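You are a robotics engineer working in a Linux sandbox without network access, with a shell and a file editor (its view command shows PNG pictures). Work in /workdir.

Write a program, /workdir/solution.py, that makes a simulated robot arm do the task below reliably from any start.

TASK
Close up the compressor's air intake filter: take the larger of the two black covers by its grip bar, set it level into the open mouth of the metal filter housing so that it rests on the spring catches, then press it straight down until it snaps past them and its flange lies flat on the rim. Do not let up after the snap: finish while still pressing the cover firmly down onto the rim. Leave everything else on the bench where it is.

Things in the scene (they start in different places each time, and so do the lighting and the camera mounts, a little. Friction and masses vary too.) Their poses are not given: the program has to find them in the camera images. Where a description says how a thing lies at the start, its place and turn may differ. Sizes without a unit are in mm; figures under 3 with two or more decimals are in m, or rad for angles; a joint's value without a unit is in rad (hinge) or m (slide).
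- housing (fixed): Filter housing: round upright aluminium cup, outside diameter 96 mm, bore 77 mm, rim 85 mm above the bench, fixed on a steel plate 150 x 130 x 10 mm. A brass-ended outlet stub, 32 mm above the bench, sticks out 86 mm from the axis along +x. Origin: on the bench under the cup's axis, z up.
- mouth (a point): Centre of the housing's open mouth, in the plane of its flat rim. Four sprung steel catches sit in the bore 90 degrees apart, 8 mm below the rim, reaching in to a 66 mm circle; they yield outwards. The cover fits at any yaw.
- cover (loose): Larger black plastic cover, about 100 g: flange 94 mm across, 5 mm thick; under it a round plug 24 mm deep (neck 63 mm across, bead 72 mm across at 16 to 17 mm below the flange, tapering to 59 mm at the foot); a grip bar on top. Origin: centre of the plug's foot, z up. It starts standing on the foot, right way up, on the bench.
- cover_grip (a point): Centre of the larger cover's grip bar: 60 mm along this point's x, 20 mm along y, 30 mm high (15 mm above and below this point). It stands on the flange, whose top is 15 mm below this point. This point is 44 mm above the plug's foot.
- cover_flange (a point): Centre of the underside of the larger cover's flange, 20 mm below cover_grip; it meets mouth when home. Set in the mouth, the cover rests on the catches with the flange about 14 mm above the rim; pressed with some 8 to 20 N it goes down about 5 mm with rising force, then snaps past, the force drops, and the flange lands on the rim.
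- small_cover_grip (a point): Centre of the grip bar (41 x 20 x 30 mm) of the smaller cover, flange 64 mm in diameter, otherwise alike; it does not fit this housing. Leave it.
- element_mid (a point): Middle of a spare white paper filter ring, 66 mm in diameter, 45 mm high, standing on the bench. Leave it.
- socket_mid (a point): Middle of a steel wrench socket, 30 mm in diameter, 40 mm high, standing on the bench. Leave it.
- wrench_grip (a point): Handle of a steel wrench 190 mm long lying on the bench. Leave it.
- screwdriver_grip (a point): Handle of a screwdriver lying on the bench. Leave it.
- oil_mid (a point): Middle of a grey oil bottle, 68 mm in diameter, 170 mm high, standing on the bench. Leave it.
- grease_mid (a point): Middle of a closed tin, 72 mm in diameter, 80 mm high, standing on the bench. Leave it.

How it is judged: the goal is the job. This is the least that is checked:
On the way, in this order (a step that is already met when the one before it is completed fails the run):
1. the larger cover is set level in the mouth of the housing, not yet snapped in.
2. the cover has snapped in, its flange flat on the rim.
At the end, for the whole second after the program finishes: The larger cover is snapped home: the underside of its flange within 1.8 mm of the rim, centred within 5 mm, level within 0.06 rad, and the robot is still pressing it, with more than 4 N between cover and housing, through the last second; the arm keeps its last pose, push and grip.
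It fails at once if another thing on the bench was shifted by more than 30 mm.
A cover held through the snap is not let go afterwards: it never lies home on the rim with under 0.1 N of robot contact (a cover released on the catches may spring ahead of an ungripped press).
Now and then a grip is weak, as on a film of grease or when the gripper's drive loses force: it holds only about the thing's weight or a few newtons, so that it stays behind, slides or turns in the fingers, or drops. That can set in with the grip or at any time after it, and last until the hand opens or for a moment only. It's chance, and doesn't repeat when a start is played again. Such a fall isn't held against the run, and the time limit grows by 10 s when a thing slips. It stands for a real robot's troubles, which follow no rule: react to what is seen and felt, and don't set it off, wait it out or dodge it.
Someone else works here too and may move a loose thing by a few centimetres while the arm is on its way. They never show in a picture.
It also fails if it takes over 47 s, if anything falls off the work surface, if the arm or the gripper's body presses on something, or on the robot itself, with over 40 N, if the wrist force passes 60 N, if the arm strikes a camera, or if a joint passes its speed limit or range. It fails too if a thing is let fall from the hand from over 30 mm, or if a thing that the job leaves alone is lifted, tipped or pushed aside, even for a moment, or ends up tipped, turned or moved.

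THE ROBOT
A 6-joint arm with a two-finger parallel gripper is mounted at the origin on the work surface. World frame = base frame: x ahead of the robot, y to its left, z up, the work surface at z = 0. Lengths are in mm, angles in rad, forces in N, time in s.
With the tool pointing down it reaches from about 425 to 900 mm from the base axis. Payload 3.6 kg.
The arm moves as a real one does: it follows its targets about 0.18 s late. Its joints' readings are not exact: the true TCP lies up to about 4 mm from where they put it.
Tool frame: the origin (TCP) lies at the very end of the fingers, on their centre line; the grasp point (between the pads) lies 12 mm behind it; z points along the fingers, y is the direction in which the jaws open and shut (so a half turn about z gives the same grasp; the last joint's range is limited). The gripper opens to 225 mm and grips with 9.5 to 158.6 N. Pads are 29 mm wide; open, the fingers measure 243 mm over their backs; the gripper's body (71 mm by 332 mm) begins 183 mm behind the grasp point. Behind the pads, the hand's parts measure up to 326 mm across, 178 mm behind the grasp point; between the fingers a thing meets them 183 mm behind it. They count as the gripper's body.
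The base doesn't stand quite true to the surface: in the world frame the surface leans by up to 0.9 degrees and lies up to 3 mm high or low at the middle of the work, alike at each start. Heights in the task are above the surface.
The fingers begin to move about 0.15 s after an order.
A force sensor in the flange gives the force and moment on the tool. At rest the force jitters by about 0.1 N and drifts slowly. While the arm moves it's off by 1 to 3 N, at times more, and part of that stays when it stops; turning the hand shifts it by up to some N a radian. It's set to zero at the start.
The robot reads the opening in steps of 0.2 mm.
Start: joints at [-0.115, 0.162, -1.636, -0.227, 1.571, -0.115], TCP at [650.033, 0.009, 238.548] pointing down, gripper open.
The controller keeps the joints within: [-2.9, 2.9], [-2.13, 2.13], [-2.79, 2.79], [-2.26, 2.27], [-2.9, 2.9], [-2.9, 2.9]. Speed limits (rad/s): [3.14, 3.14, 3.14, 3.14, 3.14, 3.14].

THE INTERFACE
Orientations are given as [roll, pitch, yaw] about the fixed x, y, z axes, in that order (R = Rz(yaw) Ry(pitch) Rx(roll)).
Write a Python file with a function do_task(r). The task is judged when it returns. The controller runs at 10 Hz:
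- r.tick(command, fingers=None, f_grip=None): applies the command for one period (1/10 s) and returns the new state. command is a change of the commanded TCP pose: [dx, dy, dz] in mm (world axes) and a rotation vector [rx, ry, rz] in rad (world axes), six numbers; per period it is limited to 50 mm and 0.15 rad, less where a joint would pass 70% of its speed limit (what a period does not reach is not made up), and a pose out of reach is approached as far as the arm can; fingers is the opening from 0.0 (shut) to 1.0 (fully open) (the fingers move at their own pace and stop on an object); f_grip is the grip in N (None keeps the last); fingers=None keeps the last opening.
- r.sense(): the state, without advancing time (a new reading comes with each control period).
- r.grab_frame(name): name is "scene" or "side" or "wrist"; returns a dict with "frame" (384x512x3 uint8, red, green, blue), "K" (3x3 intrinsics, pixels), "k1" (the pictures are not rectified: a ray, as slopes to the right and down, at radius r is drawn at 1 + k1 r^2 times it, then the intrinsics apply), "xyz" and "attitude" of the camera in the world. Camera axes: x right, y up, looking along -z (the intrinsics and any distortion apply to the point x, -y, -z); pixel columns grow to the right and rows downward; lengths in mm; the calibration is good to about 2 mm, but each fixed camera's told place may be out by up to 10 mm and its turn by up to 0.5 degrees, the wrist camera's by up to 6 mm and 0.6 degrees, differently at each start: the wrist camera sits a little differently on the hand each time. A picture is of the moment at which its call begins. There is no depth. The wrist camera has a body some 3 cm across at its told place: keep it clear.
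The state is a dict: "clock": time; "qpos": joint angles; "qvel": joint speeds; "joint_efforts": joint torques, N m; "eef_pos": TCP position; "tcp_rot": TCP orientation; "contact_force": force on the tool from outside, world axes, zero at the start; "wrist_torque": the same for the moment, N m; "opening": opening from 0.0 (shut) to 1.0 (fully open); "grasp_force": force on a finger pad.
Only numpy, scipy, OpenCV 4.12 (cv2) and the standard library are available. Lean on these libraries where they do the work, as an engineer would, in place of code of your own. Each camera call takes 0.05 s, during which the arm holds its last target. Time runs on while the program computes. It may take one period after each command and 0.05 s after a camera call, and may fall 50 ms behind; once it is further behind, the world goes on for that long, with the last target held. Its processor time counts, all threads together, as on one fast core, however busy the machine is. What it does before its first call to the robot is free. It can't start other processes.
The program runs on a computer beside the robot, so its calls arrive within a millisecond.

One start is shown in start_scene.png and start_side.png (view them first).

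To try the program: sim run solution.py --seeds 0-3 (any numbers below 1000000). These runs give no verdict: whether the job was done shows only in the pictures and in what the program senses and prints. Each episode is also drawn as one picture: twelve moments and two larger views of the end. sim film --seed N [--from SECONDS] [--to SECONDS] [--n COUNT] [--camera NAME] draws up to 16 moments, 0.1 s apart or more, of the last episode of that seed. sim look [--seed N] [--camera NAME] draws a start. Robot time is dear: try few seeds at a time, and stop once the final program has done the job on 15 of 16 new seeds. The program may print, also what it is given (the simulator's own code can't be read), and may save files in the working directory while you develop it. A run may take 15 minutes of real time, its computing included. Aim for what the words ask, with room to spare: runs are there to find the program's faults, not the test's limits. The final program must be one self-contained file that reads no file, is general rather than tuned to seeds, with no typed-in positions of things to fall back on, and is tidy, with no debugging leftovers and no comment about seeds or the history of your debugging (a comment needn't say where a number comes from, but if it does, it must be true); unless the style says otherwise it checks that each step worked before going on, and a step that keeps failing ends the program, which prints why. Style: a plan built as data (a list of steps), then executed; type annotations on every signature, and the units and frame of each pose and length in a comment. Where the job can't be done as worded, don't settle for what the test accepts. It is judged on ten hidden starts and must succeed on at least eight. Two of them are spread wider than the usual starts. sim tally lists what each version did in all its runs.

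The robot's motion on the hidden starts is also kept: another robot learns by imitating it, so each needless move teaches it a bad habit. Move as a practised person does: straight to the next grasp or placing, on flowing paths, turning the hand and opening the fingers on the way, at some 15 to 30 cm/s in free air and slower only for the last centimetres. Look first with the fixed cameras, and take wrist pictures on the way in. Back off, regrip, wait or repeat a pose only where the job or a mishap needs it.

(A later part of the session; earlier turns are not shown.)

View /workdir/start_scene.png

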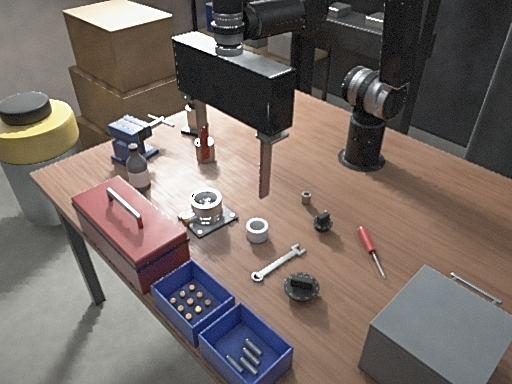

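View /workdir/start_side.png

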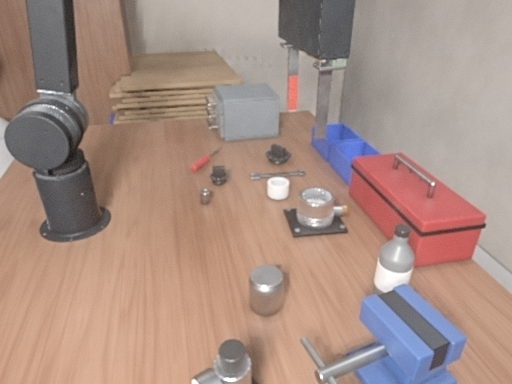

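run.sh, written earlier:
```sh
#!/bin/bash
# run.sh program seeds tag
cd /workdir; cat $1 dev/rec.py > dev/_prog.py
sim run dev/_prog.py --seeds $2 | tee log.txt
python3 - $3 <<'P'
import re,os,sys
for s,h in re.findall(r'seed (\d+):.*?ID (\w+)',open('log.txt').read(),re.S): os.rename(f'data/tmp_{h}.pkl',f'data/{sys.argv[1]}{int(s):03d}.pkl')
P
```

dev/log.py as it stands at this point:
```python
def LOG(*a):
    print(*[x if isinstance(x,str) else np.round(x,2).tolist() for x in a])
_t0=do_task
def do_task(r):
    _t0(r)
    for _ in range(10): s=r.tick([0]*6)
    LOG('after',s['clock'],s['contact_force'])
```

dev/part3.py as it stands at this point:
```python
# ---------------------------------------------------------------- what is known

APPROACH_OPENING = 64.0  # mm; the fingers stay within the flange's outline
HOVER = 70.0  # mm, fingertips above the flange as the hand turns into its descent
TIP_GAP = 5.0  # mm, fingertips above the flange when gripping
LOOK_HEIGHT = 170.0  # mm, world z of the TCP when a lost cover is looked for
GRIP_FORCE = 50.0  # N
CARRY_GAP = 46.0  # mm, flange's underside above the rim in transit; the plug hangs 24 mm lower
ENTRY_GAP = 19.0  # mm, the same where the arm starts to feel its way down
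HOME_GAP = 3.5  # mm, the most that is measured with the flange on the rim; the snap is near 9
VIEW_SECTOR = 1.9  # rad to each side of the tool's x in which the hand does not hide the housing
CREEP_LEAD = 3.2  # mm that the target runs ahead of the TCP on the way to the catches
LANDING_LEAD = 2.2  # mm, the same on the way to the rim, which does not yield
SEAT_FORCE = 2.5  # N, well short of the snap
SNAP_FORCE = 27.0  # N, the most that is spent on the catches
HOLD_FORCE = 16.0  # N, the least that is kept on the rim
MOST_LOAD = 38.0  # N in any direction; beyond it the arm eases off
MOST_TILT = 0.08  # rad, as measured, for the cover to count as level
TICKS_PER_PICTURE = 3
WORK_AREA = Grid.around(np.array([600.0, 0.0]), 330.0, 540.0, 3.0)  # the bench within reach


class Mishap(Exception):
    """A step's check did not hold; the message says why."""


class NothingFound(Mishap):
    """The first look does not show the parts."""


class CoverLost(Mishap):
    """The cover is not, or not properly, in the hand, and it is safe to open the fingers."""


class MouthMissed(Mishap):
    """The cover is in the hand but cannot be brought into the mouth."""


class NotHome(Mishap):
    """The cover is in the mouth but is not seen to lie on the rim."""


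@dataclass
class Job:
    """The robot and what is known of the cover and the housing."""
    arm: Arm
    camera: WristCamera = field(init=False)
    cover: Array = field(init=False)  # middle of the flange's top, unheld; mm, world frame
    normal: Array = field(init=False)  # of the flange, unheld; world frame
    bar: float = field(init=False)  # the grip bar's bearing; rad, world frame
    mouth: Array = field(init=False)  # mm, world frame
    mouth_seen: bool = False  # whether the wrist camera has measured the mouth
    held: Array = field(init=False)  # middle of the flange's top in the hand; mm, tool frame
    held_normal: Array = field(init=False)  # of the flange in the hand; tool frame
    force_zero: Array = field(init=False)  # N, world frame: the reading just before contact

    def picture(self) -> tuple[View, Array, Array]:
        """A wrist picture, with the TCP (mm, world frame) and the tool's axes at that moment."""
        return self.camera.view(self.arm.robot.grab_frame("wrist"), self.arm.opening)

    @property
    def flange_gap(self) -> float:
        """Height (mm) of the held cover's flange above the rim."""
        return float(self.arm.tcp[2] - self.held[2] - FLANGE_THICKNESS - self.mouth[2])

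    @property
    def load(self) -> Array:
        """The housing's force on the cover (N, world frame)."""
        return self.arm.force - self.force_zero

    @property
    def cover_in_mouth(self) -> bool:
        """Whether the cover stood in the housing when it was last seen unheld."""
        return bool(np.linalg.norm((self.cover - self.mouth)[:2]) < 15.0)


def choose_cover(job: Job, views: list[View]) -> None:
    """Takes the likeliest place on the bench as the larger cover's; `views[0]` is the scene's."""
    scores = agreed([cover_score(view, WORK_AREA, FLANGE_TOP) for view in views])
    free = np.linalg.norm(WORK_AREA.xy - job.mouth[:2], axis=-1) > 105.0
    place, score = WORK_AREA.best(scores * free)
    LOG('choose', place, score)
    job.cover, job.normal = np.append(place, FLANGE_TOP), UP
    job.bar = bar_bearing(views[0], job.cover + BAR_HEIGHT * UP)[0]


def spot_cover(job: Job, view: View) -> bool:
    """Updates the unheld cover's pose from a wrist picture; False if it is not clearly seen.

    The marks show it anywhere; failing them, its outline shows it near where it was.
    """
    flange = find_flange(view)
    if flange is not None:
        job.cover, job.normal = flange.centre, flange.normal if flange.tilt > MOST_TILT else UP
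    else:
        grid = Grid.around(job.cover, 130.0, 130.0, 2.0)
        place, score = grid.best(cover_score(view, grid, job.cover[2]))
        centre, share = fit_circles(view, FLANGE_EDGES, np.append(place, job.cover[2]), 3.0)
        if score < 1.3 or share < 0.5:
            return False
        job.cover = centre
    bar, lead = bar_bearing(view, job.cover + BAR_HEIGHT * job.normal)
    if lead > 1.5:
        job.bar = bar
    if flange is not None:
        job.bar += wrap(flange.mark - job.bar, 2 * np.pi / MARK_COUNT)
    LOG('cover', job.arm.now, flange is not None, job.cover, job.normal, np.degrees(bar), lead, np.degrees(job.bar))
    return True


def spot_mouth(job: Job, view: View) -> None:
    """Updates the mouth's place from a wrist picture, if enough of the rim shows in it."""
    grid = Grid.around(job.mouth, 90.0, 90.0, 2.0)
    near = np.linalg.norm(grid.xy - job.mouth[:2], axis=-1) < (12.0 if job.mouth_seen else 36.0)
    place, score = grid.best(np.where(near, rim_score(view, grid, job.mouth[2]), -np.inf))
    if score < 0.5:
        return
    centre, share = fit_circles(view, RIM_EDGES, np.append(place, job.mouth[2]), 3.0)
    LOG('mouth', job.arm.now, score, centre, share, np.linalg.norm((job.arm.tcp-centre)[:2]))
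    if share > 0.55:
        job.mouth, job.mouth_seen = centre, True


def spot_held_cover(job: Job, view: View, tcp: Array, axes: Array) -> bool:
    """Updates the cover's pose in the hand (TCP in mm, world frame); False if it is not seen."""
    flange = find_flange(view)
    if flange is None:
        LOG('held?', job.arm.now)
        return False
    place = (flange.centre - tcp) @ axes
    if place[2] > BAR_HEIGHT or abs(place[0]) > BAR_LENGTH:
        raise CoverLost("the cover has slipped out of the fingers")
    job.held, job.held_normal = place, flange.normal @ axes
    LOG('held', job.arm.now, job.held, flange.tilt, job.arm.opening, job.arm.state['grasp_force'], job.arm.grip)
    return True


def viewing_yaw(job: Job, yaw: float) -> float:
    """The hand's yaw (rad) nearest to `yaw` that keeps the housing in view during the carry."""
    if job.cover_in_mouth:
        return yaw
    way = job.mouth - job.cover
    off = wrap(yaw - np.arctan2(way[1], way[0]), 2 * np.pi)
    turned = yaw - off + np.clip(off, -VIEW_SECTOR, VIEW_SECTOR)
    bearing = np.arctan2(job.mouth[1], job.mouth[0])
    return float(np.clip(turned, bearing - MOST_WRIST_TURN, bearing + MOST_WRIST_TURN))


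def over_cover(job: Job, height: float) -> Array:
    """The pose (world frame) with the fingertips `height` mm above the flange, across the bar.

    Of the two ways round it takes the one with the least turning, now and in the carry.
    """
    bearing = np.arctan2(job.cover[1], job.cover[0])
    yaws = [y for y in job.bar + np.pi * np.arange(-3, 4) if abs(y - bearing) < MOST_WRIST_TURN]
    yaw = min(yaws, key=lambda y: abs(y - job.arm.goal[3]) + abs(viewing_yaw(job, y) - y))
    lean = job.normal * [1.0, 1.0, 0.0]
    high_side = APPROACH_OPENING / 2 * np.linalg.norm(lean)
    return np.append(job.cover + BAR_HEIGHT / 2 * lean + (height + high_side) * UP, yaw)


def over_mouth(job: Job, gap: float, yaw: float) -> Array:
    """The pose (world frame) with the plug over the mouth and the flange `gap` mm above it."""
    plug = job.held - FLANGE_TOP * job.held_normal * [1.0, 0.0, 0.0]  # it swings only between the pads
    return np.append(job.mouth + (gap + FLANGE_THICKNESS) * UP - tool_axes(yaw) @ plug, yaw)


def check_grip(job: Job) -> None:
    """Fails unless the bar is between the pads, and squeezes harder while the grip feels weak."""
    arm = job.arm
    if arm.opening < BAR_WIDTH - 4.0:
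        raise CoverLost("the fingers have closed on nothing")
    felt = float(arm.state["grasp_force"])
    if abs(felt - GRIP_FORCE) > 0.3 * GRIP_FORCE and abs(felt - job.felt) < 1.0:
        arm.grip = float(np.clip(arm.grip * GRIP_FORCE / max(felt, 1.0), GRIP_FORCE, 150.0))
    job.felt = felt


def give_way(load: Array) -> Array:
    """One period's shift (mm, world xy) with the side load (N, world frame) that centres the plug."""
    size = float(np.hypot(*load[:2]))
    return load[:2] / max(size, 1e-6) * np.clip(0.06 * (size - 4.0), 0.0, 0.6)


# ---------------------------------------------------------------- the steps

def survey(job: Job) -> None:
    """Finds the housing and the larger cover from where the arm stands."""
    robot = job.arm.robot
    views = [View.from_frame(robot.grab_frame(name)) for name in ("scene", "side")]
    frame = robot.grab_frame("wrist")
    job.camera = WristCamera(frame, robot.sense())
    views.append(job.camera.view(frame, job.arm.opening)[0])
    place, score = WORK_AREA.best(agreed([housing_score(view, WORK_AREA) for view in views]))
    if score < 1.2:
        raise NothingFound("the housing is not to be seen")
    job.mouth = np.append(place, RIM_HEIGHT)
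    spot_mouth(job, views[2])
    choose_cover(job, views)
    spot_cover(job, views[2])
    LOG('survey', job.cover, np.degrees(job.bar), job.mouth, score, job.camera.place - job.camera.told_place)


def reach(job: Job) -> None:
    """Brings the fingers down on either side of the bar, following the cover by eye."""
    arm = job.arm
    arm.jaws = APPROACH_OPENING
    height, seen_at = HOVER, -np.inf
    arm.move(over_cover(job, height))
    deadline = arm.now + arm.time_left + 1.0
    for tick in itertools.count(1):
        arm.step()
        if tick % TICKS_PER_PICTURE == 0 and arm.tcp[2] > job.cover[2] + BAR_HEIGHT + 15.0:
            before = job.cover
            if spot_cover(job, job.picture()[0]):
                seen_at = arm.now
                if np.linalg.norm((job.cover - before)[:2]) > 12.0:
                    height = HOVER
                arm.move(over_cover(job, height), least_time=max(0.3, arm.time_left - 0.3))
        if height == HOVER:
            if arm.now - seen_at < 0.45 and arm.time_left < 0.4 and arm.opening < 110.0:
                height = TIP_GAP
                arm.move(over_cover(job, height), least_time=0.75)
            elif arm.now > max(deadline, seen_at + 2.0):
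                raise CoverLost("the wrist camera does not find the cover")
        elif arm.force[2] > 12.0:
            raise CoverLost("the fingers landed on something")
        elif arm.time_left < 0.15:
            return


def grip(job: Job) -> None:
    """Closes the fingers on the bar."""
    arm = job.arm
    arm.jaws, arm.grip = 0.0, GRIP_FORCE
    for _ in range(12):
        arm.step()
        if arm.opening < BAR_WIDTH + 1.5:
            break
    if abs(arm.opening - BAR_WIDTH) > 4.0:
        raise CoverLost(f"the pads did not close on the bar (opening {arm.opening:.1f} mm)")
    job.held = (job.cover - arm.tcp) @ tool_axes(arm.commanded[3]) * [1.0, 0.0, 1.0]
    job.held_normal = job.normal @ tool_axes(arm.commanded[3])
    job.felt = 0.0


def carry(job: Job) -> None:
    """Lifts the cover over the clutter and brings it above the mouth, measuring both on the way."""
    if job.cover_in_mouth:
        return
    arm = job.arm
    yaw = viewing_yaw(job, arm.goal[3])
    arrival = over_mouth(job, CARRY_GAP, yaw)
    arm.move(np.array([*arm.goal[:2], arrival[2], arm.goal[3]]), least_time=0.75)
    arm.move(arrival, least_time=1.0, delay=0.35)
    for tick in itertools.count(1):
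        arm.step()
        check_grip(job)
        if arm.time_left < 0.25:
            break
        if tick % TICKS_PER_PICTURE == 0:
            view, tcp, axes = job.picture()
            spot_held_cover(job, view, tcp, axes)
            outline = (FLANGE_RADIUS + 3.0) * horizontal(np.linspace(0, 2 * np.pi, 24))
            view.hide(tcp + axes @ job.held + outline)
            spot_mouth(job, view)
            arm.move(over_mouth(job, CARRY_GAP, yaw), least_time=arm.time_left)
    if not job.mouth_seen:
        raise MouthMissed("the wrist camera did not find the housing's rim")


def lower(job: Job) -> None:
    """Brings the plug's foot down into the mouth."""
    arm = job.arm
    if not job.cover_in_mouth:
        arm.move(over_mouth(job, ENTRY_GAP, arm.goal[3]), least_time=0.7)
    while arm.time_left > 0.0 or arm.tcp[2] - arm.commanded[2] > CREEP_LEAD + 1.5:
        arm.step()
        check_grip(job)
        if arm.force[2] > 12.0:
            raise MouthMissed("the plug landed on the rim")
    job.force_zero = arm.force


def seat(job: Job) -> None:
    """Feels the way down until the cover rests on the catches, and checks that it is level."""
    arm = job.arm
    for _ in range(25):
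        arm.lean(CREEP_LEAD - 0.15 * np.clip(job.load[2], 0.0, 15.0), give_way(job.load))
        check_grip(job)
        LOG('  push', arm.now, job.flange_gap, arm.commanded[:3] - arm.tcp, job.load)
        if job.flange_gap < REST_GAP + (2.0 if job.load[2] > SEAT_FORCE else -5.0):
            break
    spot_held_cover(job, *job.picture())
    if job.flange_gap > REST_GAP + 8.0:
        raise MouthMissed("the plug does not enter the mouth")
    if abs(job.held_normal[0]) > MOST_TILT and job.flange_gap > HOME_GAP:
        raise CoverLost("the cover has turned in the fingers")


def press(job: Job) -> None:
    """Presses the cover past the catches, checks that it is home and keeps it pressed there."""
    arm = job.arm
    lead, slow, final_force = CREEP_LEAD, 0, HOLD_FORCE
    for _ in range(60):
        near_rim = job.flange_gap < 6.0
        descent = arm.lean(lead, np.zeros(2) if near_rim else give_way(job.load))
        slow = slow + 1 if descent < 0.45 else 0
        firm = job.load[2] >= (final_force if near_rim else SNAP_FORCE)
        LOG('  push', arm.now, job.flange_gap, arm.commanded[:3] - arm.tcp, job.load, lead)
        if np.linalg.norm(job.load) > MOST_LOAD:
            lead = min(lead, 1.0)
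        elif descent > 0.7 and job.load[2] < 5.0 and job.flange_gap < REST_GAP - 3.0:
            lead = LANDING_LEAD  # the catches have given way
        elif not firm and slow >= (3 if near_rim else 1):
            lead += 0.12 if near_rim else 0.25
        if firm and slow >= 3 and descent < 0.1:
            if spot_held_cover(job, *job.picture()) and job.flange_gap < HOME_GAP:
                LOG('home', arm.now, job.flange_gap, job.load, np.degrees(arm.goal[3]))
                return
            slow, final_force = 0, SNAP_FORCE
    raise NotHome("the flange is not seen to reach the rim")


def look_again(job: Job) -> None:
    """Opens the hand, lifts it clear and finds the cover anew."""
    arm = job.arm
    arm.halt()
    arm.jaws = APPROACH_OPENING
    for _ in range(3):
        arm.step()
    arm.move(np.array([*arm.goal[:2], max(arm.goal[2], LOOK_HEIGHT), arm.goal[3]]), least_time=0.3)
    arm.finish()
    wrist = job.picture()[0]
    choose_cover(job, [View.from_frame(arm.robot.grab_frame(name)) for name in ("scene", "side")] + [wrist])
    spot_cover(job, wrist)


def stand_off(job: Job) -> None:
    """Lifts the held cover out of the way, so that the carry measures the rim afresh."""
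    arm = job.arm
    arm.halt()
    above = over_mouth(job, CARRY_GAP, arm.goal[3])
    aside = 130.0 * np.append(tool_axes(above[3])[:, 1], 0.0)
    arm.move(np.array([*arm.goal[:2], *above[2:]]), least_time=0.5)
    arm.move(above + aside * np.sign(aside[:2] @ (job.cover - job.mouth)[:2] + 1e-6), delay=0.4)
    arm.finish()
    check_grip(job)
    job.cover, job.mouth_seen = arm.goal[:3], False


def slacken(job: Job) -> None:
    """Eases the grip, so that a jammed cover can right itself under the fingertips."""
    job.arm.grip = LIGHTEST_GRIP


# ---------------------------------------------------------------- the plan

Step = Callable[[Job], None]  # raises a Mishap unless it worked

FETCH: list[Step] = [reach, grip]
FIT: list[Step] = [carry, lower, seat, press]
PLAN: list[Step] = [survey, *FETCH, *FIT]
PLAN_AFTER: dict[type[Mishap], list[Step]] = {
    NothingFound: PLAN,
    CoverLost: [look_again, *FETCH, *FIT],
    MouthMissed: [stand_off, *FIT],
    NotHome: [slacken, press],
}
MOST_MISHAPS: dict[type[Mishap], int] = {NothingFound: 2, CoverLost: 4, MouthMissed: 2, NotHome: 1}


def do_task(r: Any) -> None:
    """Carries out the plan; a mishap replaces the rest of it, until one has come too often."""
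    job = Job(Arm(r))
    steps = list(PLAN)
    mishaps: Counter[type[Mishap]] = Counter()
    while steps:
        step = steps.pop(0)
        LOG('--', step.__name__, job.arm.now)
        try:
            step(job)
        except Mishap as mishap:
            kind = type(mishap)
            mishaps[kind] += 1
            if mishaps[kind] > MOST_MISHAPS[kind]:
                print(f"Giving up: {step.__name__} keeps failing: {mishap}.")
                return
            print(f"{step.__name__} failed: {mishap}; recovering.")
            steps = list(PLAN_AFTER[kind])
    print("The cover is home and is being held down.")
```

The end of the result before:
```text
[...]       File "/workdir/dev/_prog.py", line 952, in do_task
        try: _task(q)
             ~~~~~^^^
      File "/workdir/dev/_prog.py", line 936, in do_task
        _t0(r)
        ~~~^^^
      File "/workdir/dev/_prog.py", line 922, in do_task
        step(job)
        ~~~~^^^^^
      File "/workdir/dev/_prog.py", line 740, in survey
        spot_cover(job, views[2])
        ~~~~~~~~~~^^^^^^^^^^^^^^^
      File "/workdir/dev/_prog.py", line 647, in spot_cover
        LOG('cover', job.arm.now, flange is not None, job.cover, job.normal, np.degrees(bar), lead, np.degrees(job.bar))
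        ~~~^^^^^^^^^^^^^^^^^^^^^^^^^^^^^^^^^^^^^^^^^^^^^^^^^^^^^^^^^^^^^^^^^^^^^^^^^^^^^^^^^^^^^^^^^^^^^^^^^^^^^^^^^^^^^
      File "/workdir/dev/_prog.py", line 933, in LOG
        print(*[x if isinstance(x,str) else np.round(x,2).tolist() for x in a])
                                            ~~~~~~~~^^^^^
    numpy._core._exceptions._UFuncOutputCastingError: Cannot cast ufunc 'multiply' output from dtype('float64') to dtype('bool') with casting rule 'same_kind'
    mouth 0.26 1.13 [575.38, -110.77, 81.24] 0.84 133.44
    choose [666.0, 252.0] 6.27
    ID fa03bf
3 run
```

```bash
cd /workdir/dev; sed -i 's/isinstance(x,str)/isinstance(x,(str,bool))/' log.py; cat part1.py part2.py part3.py log.py > v.py; ./run.sh dev/v.py 5-7 a | grep -v '^    cover\|drawn\|^    --'
```

```text
seed 5: ran (12.52 s, 0.22 s of it while the program computed)
  peaks (forces smoothed over 0.04 s; joint_speed as a share of its limit): {'wrist_N': 19.67, 'joint_speed': 0.47}
  printed:
    mouth 0.28 0.67 [585.6, -188.6, 78.28] 0.43 199.26
    choose [390.0, 237.0] 3.93
    survey [390.0, 237.0, 29.0] 111.0 [594.0, -198.0, 85.0] 3.07 [-5.39, -3.38, -2.51]
    held 3.72 [0.45, -0.71, 5.09] 0.02 19.89 49.86 50.0
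    held 4.07 [0.45, -0.71, 5.12] 0.01 19.89 49.86 50.0
    held 4.42 [0.41, -0.67, 5.09] 0.0 19.89 49.86 50.0
    held 4.77 [0.45, -0.7, 5.03] 0.01 19.89 49.86 50.0
    held 5.12 [0.41, -0.71, 4.98] 0.01 19.89 49.86 50.0
    held 5.47 [0.46, -0.7, 4.87] 0.02 19.89 49.86 50.0
    mouth 5.47 0.88 [590.29, -186.31, 80.25] 0.59 155.81
    held 5.82 [0.38, -0.74, 5.22] 0.02 19.89 49.86 50.0
    mouth 5.82 0.95 [590.13, -185.38, 80.27] 0.69 67.81
      push 6.92 20.49 [-0.6, 0.12, -1.71] [-0.03, -0.04, -0.14]
      push 7.02 19.83 [-0.57, 0.13, -2.54] [0.14, 0.01, 0.35]
      push 7.12 18.84 [-0.49, 0.11, -2.16] [-0.21, -0.31, 0.35]
      push 7.22 17.86 [-0.38, 0.05, -2.16] [-0.08, -0.49, 0.41]
      push 7.32 16.93 [-0.36, 0.05, -2.21] [-0.15, -0.01, 0.73]
      push 7.42 15.96 [-0.34, 0.03, -2.12] [-0.36, -0.17, 0.47]
      push 7.52 15.0 [-0.32, 0.02, -2.17] [0.04, 0.07, 0.38]
      push 7.62 14.18 [-0.41, 0.04, -2.32] [-1.45, 1.0, 3.43]
    held 7.67 [0.4, -0.75, 5.25] 0.02 19.89 49.86 50.0
      push 7.77 13.38 [-0.79, 0.2, -2.44] [-3.61, 2.84, 10.05] 3.2
      push 7.87 12.97 [-1.04, 0.34, -2.79] [-5.12, 3.51, 13.1] 3.2
      push 7.97 12.35 [-1.2, 0.41, -2.83] [-5.43, 4.64, 13.9] 3.45
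      push 8.07 11.54 [-1.2, 0.53, -2.64] [-3.97, 2.08, 11.38] 3.45
      push 8.17 11.04 [-1.3, 0.5, -2.95] [-3.99, 4.62, 13.82] 3.45
      push 8.27 10.48 [-1.44, 0.63, -2.89] [-3.49, 4.0, 12.82] 3.45
      push 8.37 9.87 [-1.4, 0.68, -2.84] [-4.22, 3.45, 13.7] 3.45
      push 8.47 8.69 [-0.92, 0.51, -2.27] [-1.68, -0.36, -0.12] 3.45
      push 8.57 7.47 [-0.41, 0.29, -0.98] [0.94, -0.52, 1.05] 2.2
      push 8.67 7.07 [-0.35, 0.26, -1.8] [0.84, -0.54, 1.55] 2.2
      push 8.77 6.45 [-0.34, 0.27, -1.83] [0.87, -0.21, 1.56] 2.45
      push 8.87 5.6 [-0.25, 0.18, -1.59] [2.28, -0.58, -1.56] 2.45
      push 8.97 4.55 [0.07, 0.02, -1.15] [2.67, 0.5, -3.96] 2.2
      push 9.07 3.86 [0.11, -0.01, -1.51] [2.06, 0.9, -3.4] 2.2
      push 9.17 3.29 [-0.09, 0.07, -1.63] [1.7, 1.53, -1.61] 2.2
      push 9.27 2.69 [-0.22, 0.14, -1.6] [1.7, 1.87, -0.6] 2.2
      push 9.37 2.11 [-0.27, 0.17, -1.62] [0.67, 1.57, 0.2] 2.2
      push 9.47 1.58 [-0.35, 0.26, -1.67] [0.35, 0.54, 0.51] 2.2
      push 9.57 1.0 [-0.37, 0.27, -1.62] [0.02, 0.06, 0.77] 2.2
      push 9.67 0.39 [-0.32, 0.24, -1.59] [0.27, -0.17, 0.96] 2.2
      push 9.77 -0.03 [-0.47, 0.29, -1.78] [-0.37, 0.0, 3.82] 2.2
      push 9.87 -0.07 [-0.95, 0.53, -2.17] [-1.54, 0.97, 9.43] 2.2
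      push 9.97 -0.08 [-1.34, 0.7, -2.18] [-1.96, 0.67, 11.83] 2.2
      push 10.07 -0.09 [-1.53, 0.79, -2.31] [-2.9, 1.63, 14.38] 2.32
      push 10.17 -0.1 [-1.64, 0.84, -2.43] [-3.99, 2.05, 16.14] 2.44
    held 10.22 [0.19, -0.75, 4.86] 0.02 19.89 49.96 50.0
    home 10.22 0.29 [-3.99, 2.05, 16.14] -65.19
    The cover is home and is being held down.
    after 11.22 [-2.33, 2.23, 18.11]
    ID 1f4e02
seed 6: ran (11.6 s, 0.2 s of it while the program computed)
  peaks (forces smoothed over 0.04 s; joint_speed as a share of its limit): {'wrist_N': 27.6, 'joint_speed': 0.38}
  printed:
    choose [423.0, 258.0] 3.87
    survey [423.0, 258.0, 29.0] 132.0 [456.0, -147.0, 85.0] 2.03 [0.59, -3.08, 3.93]
    held 3.45 [1.07, -0.66, 4.82] 0.01 19.89 50.0 50.0
    held 3.8 [1.08, -0.68, 4.76] 0.01 19.89 50.0 50.0
    held 4.15 [1.11, -0.65, 4.71] 0.0 19.89 50.0 50.0
    held 4.5 [1.07, -0.67, 4.88] 0.01 19.89 50.0 50.0
    mouth 4.5 0.57 [441.24, -143.34, 81.45] 0.44 264.03
    held 4.85 [1.05, -0.67, 4.92] 0.01 19.89 50.0 50.0
    mouth 4.85 1.16 [440.12, -143.15, 79.6] 0.91 161.86
    held 5.2 [1.04, -0.7, 4.84] 0.02 19.89 50.0 50.0
    mouth 5.2 0.94 [440.08, -141.77, 81.55] 0.61 70.93
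      push 6.2 20.41 [-0.55, 0.09, -1.76] [0.2, 0.09, 0.34]
      push 6.3 19.68 [-0.53, 0.1, -2.42] [0.21, 0.21, 0.52]
      push 6.4 18.72 [-0.47, 0.09, -2.17] [-0.14, -0.03, 0.3]
      push 6.5 17.76 [-0.4, 0.04, -2.19] [-0.08, -0.1, 0.08]
      push 6.6 16.8 [-0.36, 0.03, -2.23] [0.18, -0.02, 0.29]
      push 6.7 15.82 [-0.35, 0.02, -2.17] [0.22, -0.05, -0.08]
      push 6.8 14.89 [-0.37, 0.02, -2.27] [-0.47, 0.85, 2.16]
      push 6.9 14.11 [-0.51, 0.1, -2.1] [-3.19, 2.09, 7.46]
    held 6.95 [1.02, -0.74, 4.84] 0.01 19.89 50.0 50.0
      push 7.05 13.31 [-0.68, 0.18, -2.4] [-7.43, 4.86, 14.22] 3.2
      push 7.15 12.73 [-1.03, 0.37, -2.61] [-8.58, 6.25, 17.66] 3.2
      push 7.25 11.86 [-1.2, 0.53, -2.33] [-5.14, 4.45, 12.69] 3.2
      push 7.35 11.23 [-1.21, 0.6, -2.57] [-5.6, 3.94, 13.68] 3.2
      push 7.45 10.61 [-1.3, 0.65, -2.58] [-5.82, 5.26, 15.96] 3.2
      push 7.55 10.06 [-1.46, 0.82, -2.65] [-3.61, 3.08, 13.07] 3.2
      push 7.65 8.87 [-0.86, 0.5, -2.01] [2.82, -0.53, -5.42] 3.2
      push 7.75 7.81 [-0.34, 0.27, -1.15] [1.73, -0.86, -0.67] 2.2
      push 7.85 7.37 [-0.31, 0.29, -1.76] [0.13, -0.22, 1.86] 2.2
      push 7.95 6.73 [-0.31, 0.26, -1.81] [0.91, -0.42, 0.8] 2.45
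      push 8.05 5.83 [-0.14, 0.15, -1.55] [2.26, 0.19, -2.65] 2.45
      push 8.15 4.93 [0.07, 0.03, -1.3] [1.76, 0.94, -2.75] 2.2
      push 8.25 4.36 [-0.03, 0.07, -1.63] [1.76, 1.19, -2.43] 2.2
      push 8.35 3.73 [-0.15, 0.14, -1.58] [1.21, 1.18, -1.3] 2.2
      push 8.45 3.14 [-0.24, 0.19, -1.61] [0.62, 1.42, -0.18] 2.2
      push 8.55 2.59 [-0.32, 0.25, -1.64] [0.14, 0.25, 0.2] 2.2
      push 8.65 2.04 [-0.38, 0.29, -1.65] [0.27, 0.33, 0.6] 2.2
      push 8.75 1.41 [-0.33, 0.28, -1.57] [0.1, 0.08, 0.73] 2.2
      push 8.85 0.8 [-0.29, 0.25, -1.59] [0.06, 0.12, 0.74] 2.2
      push 8.95 0.33 [-0.42, 0.32, -1.73] [-1.05, 0.75, 4.84] 2.2
      push 9.05 0.25 [-0.96, 0.59, -2.13] [-1.34, 0.22, 9.24] 2.2
      push 9.15 0.19 [-1.42, 0.8, -2.14] [-2.01, 1.0, 12.64] 2.2
      push 9.25 0.17 [-1.63, 0.92, -2.18] [-6.38, 3.26, 19.95] 2.2
    held 9.3 [1.0, -0.76, 4.68] 0.01 19.89 50.04 50.0
    home 9.3 0.33 [-6.38, 3.26, 19.95] -41.43
    The cover is home and is being held down.
    after 10.3 [-7.35, 2.27, 24.01]
    ID b6fb9e
seed 7: ran (11.45 s, 0.2 s of it while the program computed)
  peaks (forces smoothed over 0.04 s; joint_speed as a share of its limit): {'wrist_N': 24.59, 'joint_speed': 0.56}
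  printed:
    mouth 0.27 1.13 [575.38, -110.77, 81.24] 0.84 133.44
    choose [666.0, 252.0] 6.27
    survey [665.19, 254.44, 22.41] 92.75 [575.38, -110.77, 81.24] 4.08 [0.93, -0.7, 0.81]
    held 3.25 [0.47, -1.02, 4.48] 0.04 19.89 49.92 50.0
    held 3.6 [0.5, -0.98, 4.53] 0.03 19.89 49.92 50.0
    held 3.95 [0.5, -1.01, 4.56] 0.03 19.89 49.92 50.0
    held 4.3 [0.51, -1.0, 4.55] 0.03 19.89 49.92 50.0
    held 4.65 [0.58, -1.03, 4.34] 0.03 19.89 49.92 50.0
    mouth 4.65 1.27 [579.77, -108.63, 80.58] 0.97 116.1
      push 5.85 20.3 [-0.29, -0.07, -1.74] [-0.29, 0.01, 0.35]
      push 5.95 19.57 [-0.39, -0.01, -2.42] [-0.41, 0.13, 0.26]
      push 6.05 18.61 [-0.39, -0.0, -2.19] [0.05, 0.19, 0.02]
      push 6.15 17.61 [-0.34, -0.0, -2.2] [0.23, 0.33, 0.28]
      push 6.25 16.65 [-0.33, -0.02, -2.2] [-0.3, 0.45, 0.48]
      push 6.35 15.85 [-0.48, 0.01, -2.33] [-0.63, 1.75, 3.63]
    held 6.4 [0.6, -1.06, 4.43] 0.03 19.89 49.92 50.0
      push 6.5 14.83 [-0.72, 0.05, -2.27] [-2.42, 4.21, 8.7] 3.2
      push 6.6 14.36 [-0.91, 0.11, -2.73] [-4.88, 6.37, 13.28] 3.2
      push 6.7 13.86 [-1.22, 0.31, -2.71] [-7.9, 9.19, 19.09] 3.2
      push 6.8 13.46 [-1.61, 0.67, -2.79] [-8.88, 11.08, 21.53] 3.2
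      push 6.9 13.1 [-1.95, 1.1, -3.09] [-8.04, 10.01, 21.59] 3.45
      push 7.0 12.76 [-2.23, 1.48, -3.36] [-7.09, 9.37, 22.12] 3.7
      push 7.1 12.26 [-2.37, 1.84, -3.45] [-3.22, 7.67, 18.25] 3.95
      push 7.2 11.64 [-2.18, 2.02, -3.32] [-0.44, 5.26, 13.45] 3.95
      push 7.3 11.05 [-1.96, 2.03, -3.36] [-1.36, 4.94, 15.26] 3.95
      push 7.4 10.46 [-1.84, 2.06, -3.37] [-0.64, 5.02, 13.67] 3.95
      push 7.5 8.84 [-0.78, 1.95, -2.33] [-0.08, -3.98, 1.74] 3.95
      push 7.6 7.43 [0.03, 1.68, -0.79] [1.34, -1.41, -1.56] 2.2
      push 7.7 6.94 [0.1, 1.66, -1.71] [1.89, -1.08, -1.81] 2.2
      push 7.8 6.43 [-0.07, 1.65, -1.69] [2.68, 0.6, -0.35] 2.2
      push 7.9 5.67 [-0.06, 1.15, -1.44] [3.04, 0.88, -2.66] 2.2
      push 8.0 5.0 [-0.05, 0.73, -1.53] [1.84, -1.06, -2.23] 2.2
      push 8.1 4.44 [-0.24, 0.4, -1.64] [2.92, -0.44, -2.6] 2.2
      push 8.2 3.95 [-0.46, 0.27, -1.72] [3.08, -1.27, -2.18] 2.2
      push 8.3 3.44 [-0.56, 0.2, -1.68] [2.86, -1.97, -1.51] 2.2
      push 8.4 2.77 [-0.42, 0.11, -1.54] [2.25, -1.53, -1.04] 2.2
      push 8.5 2.1 [-0.24, -0.02, -1.52] [1.47, -1.15, -0.81] 2.2
      push 8.6 1.42 [-0.15, -0.07, -1.53] [0.41, -1.06, 0.23] 2.2
      push 8.7 0.78 [-0.15, -0.09, -1.55] [-0.17, -0.49, 1.85] 2.2
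      push 8.8 0.74 [-0.75, 0.08, -2.17] [-2.23, 0.69, 9.16] 2.2
      push 8.9 0.73 [-1.27, 0.25, -2.18] [-3.51, 1.02, 13.9] 2.2
      push 9.0 0.7 [-1.55, 0.33, -2.18] [-3.89, 1.46, 15.84] 2.2
      push 9.1 0.71 [-1.67, 0.39, -2.32] [-3.99, 1.31, 16.38] 2.32
    held 9.15 [0.51, -0.96, 4.57] 0.03 19.89 50.02 50.0
    home 9.15 0.56 [-3.99, 1.31, 16.38] -87.52
    The cover is home and is being held down.
    after 10.15 [-5.45, -2.57, 17.71]
    ID fa03bf
3 run
```

```bash
cd /workdir/dev; sed -i 's/^SNAP_FORCE = 27.0/SNAP_FORCE = 31.0/; s/^MOST_LOAD = 38.0/MOST_LOAD = 42.0/' part3.py; cat > brief.sh <<'E'
grep -v '^    cover\|drawn\|^    --\|push\|^    mouth\|choose\|ID \|printed\|being held' | awk '/^    held /{ if ($(NF)!="50.0" || $(NF-1)<45) print; next } {print}' | cut -c1-260
E
cat part1.py part2.py part3.py log.py > v.py; ./run.sh dev/v.py 8-15 a | bash brief.sh
```

```text
seed 8: ran (17.13 s, 0.18 s of it while the program computed)
  peaks (forces smoothed over 0.04 s; joint_speed as a share of its limit): {'wrist_N': 26.95, 'joint_speed': 0.29}; upsets: ['cover was moved 16 mm at 1.4 s']
    survey [456.0, 171.0, 29.0] 66.0 [504.0, -111.0, 85.0] 2.14 [0.86, -0.45, 0.1]
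    held 3.53 [0.1, -0.75, 10.91] 0.0 20.08 3.66 150.0
    carry failed: the fingers have closed on nothing; recovering.
    carry failed: the wrist camera did not find the housing's rim; recovering.
    home 14.83 1.6 [-3.59, 1.97, 16.31] 31.43
    after 15.83 [-1.82, 1.04, 18.46]
seed 9: ran (13.21 s, 0.21 s of it while the program computed)
  peaks (forces smoothed over 0.04 s; joint_speed as a share of its limit): {'wrist_N': 40.6, 'joint_speed': 0.28}; upsets: ['cover was moved 22 mm at 1.4 s']
    survey [477.0, 201.0, 29.0] 24.0 [525.0, -117.0, 85.0] 2.74 [-1.57, -4.76, -0.61]
    home 10.91 2.99 [-11.86, 4.73, 20.41] 20.83
    after 11.91 [-16.9, 11.51, 30.77]
seed 10: ran (12.5 s, 0.2 s of it while the program computed)
  peaks (forces smoothed over 0.04 s; joint_speed as a share of its limit): {'wrist_N': 17.4, 'joint_speed': 0.22}
    survey [531.04, 223.52, 28.51] 39.0 [622.38, -239.56, 77.13] 3.69 [3.51, 2.79, -3.76]
    home 10.2 3.07 [-2.0, 2.36, 16.77] 30.01
    after 11.2 [-2.97, 1.2, 16.97]
seed 11: ran (15.56 s, 0.21 s of it while the program computed)
  peaks (forces smoothed over 0.04 s; joint_speed as a share of its limit): {'wrist_N': 31.88, 'joint_speed': 0.23}
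    survey [531.0, 255.0, 29.0] 57.0 [399.0, -261.0, 85.0] 2.35 [4.18, -5.07, -3.13]
    carry failed: the wrist camera did not find the housing's rim; recovering.
    home 13.26 1.11 [-2.99, 3.44, 17.8] 5.2
    after 14.26 [-4.02, 3.54, 18.76]
seed 12: ran (24.94 s, 0.19 s of it while the program computed)
  peaks (forces smoothed over 0.04 s; joint_speed as a share of its limit): {'wrist_N': 49.64, 'joint_speed': 0.33}
    survey [369.0, 303.0, 29.0] 69.0 [630.03, -152.48, 78.5] 3.61 [-2.32, -0.41, 3.58]
    press failed: the flange is not seen to reach the rim; recovering.
    held 16.59 [-1.02, -1.13, 4.11] 0.02 20.08 10.06 10.0
    held 18.34 [-1.13, -1.32, 1.16] 0.03 20.28 19.54 10.0
    held 18.69 [-1.13, -1.21, 1.06] 0.03 20.08 21.76 10.0
    held 19.04 [-1.12, -1.22, 1.1] 0.03 20.08 21.76 10.0
    held 19.39 [-1.11, -1.25, 1.09] 0.03 20.08 21.75 10.0
    held 19.74 [-1.14, -1.24, 1.21] 0.03 20.08 21.76 10.0
    held 20.09 [-1.09, -1.25, 1.15] 0.02 20.08 21.75 10.0
    held 20.44 [-1.11, -1.23, 1.18] 0.03 20.08 21.75 10.0
    held 20.79 [-1.14, -1.21, 1.16] 0.03 20.08 21.75 10.0
    held 21.14 [-1.09, -1.22, 1.2] 0.02 20.08 21.75 10.0
    held 21.49 [-1.11, -1.23, 1.2] 0.03 20.08 21.76 10.0
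    held 21.84 [-1.11, -1.25, 1.19] 0.03 20.08 21.76 10.0
    held 22.19 [-1.11, -1.21, 1.13] 0.03 20.08 21.75 10.0
    held 22.54 [-1.1, -1.23, 1.22] 0.03 20.08 21.75 10.0
    Giving up: press keeps failing: the flange is not seen to reach the rim.
    after 23.64 [-16.19, 8.06, 45.92]
seed 13: ran (12.55 s, 0.2 s of it while the program computed)
  peaks (forces smoothed over 0.04 s; joint_speed as a share of its limit): {'wrist_N': 19.78, 'joint_speed': 0.28}; upsets: ['cover was moved 32 mm at 1.4 s']
    survey [429.0, 270.0, 29.0] 168.0 [604.43, -144.66, 79.67] 3.19 [-1.44, -5.69, 1.44]
    home 10.25 0.7 [-4.06, 1.02, 17.38] -12.41
    after 11.25 [-5.01, 2.32, 19.33]
seed 14: ran (11.4 s, 0.2 s of it while the program computed)
  peaks (forces smoothed over 0.04 s; joint_speed as a share of its limit): {'wrist_N': 18.41, 'joint_speed': 0.2}
    survey [583.14, 213.84, 26.82] 169.85 [630.82, -136.98, 80.86] 3.04 [1.58, -3.13, -2.82]
    home 9.1 2.07 [-2.63, 1.57, 16.15] -10.19
    after 10.1 [-2.77, 1.4, 15.92]
seed 15: ran (15.1 s, 0.2 s of it while the program computed)
  peaks (forces smoothed over 0.04 s; joint_speed as a share of its limit): {'wrist_N': 26.05, 'joint_speed': 0.49}
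    survey [632.33, 93.86, 23.55] 67.64 [619.51, -139.15, 80.13] 3.3 [-0.29, 4.37, 2.94]
    home 12.8 1.35 [-8.0, 1.63, 16.29] -112.82
    after 13.8 [-3.86, 0.37, 24.6]
8 run
```

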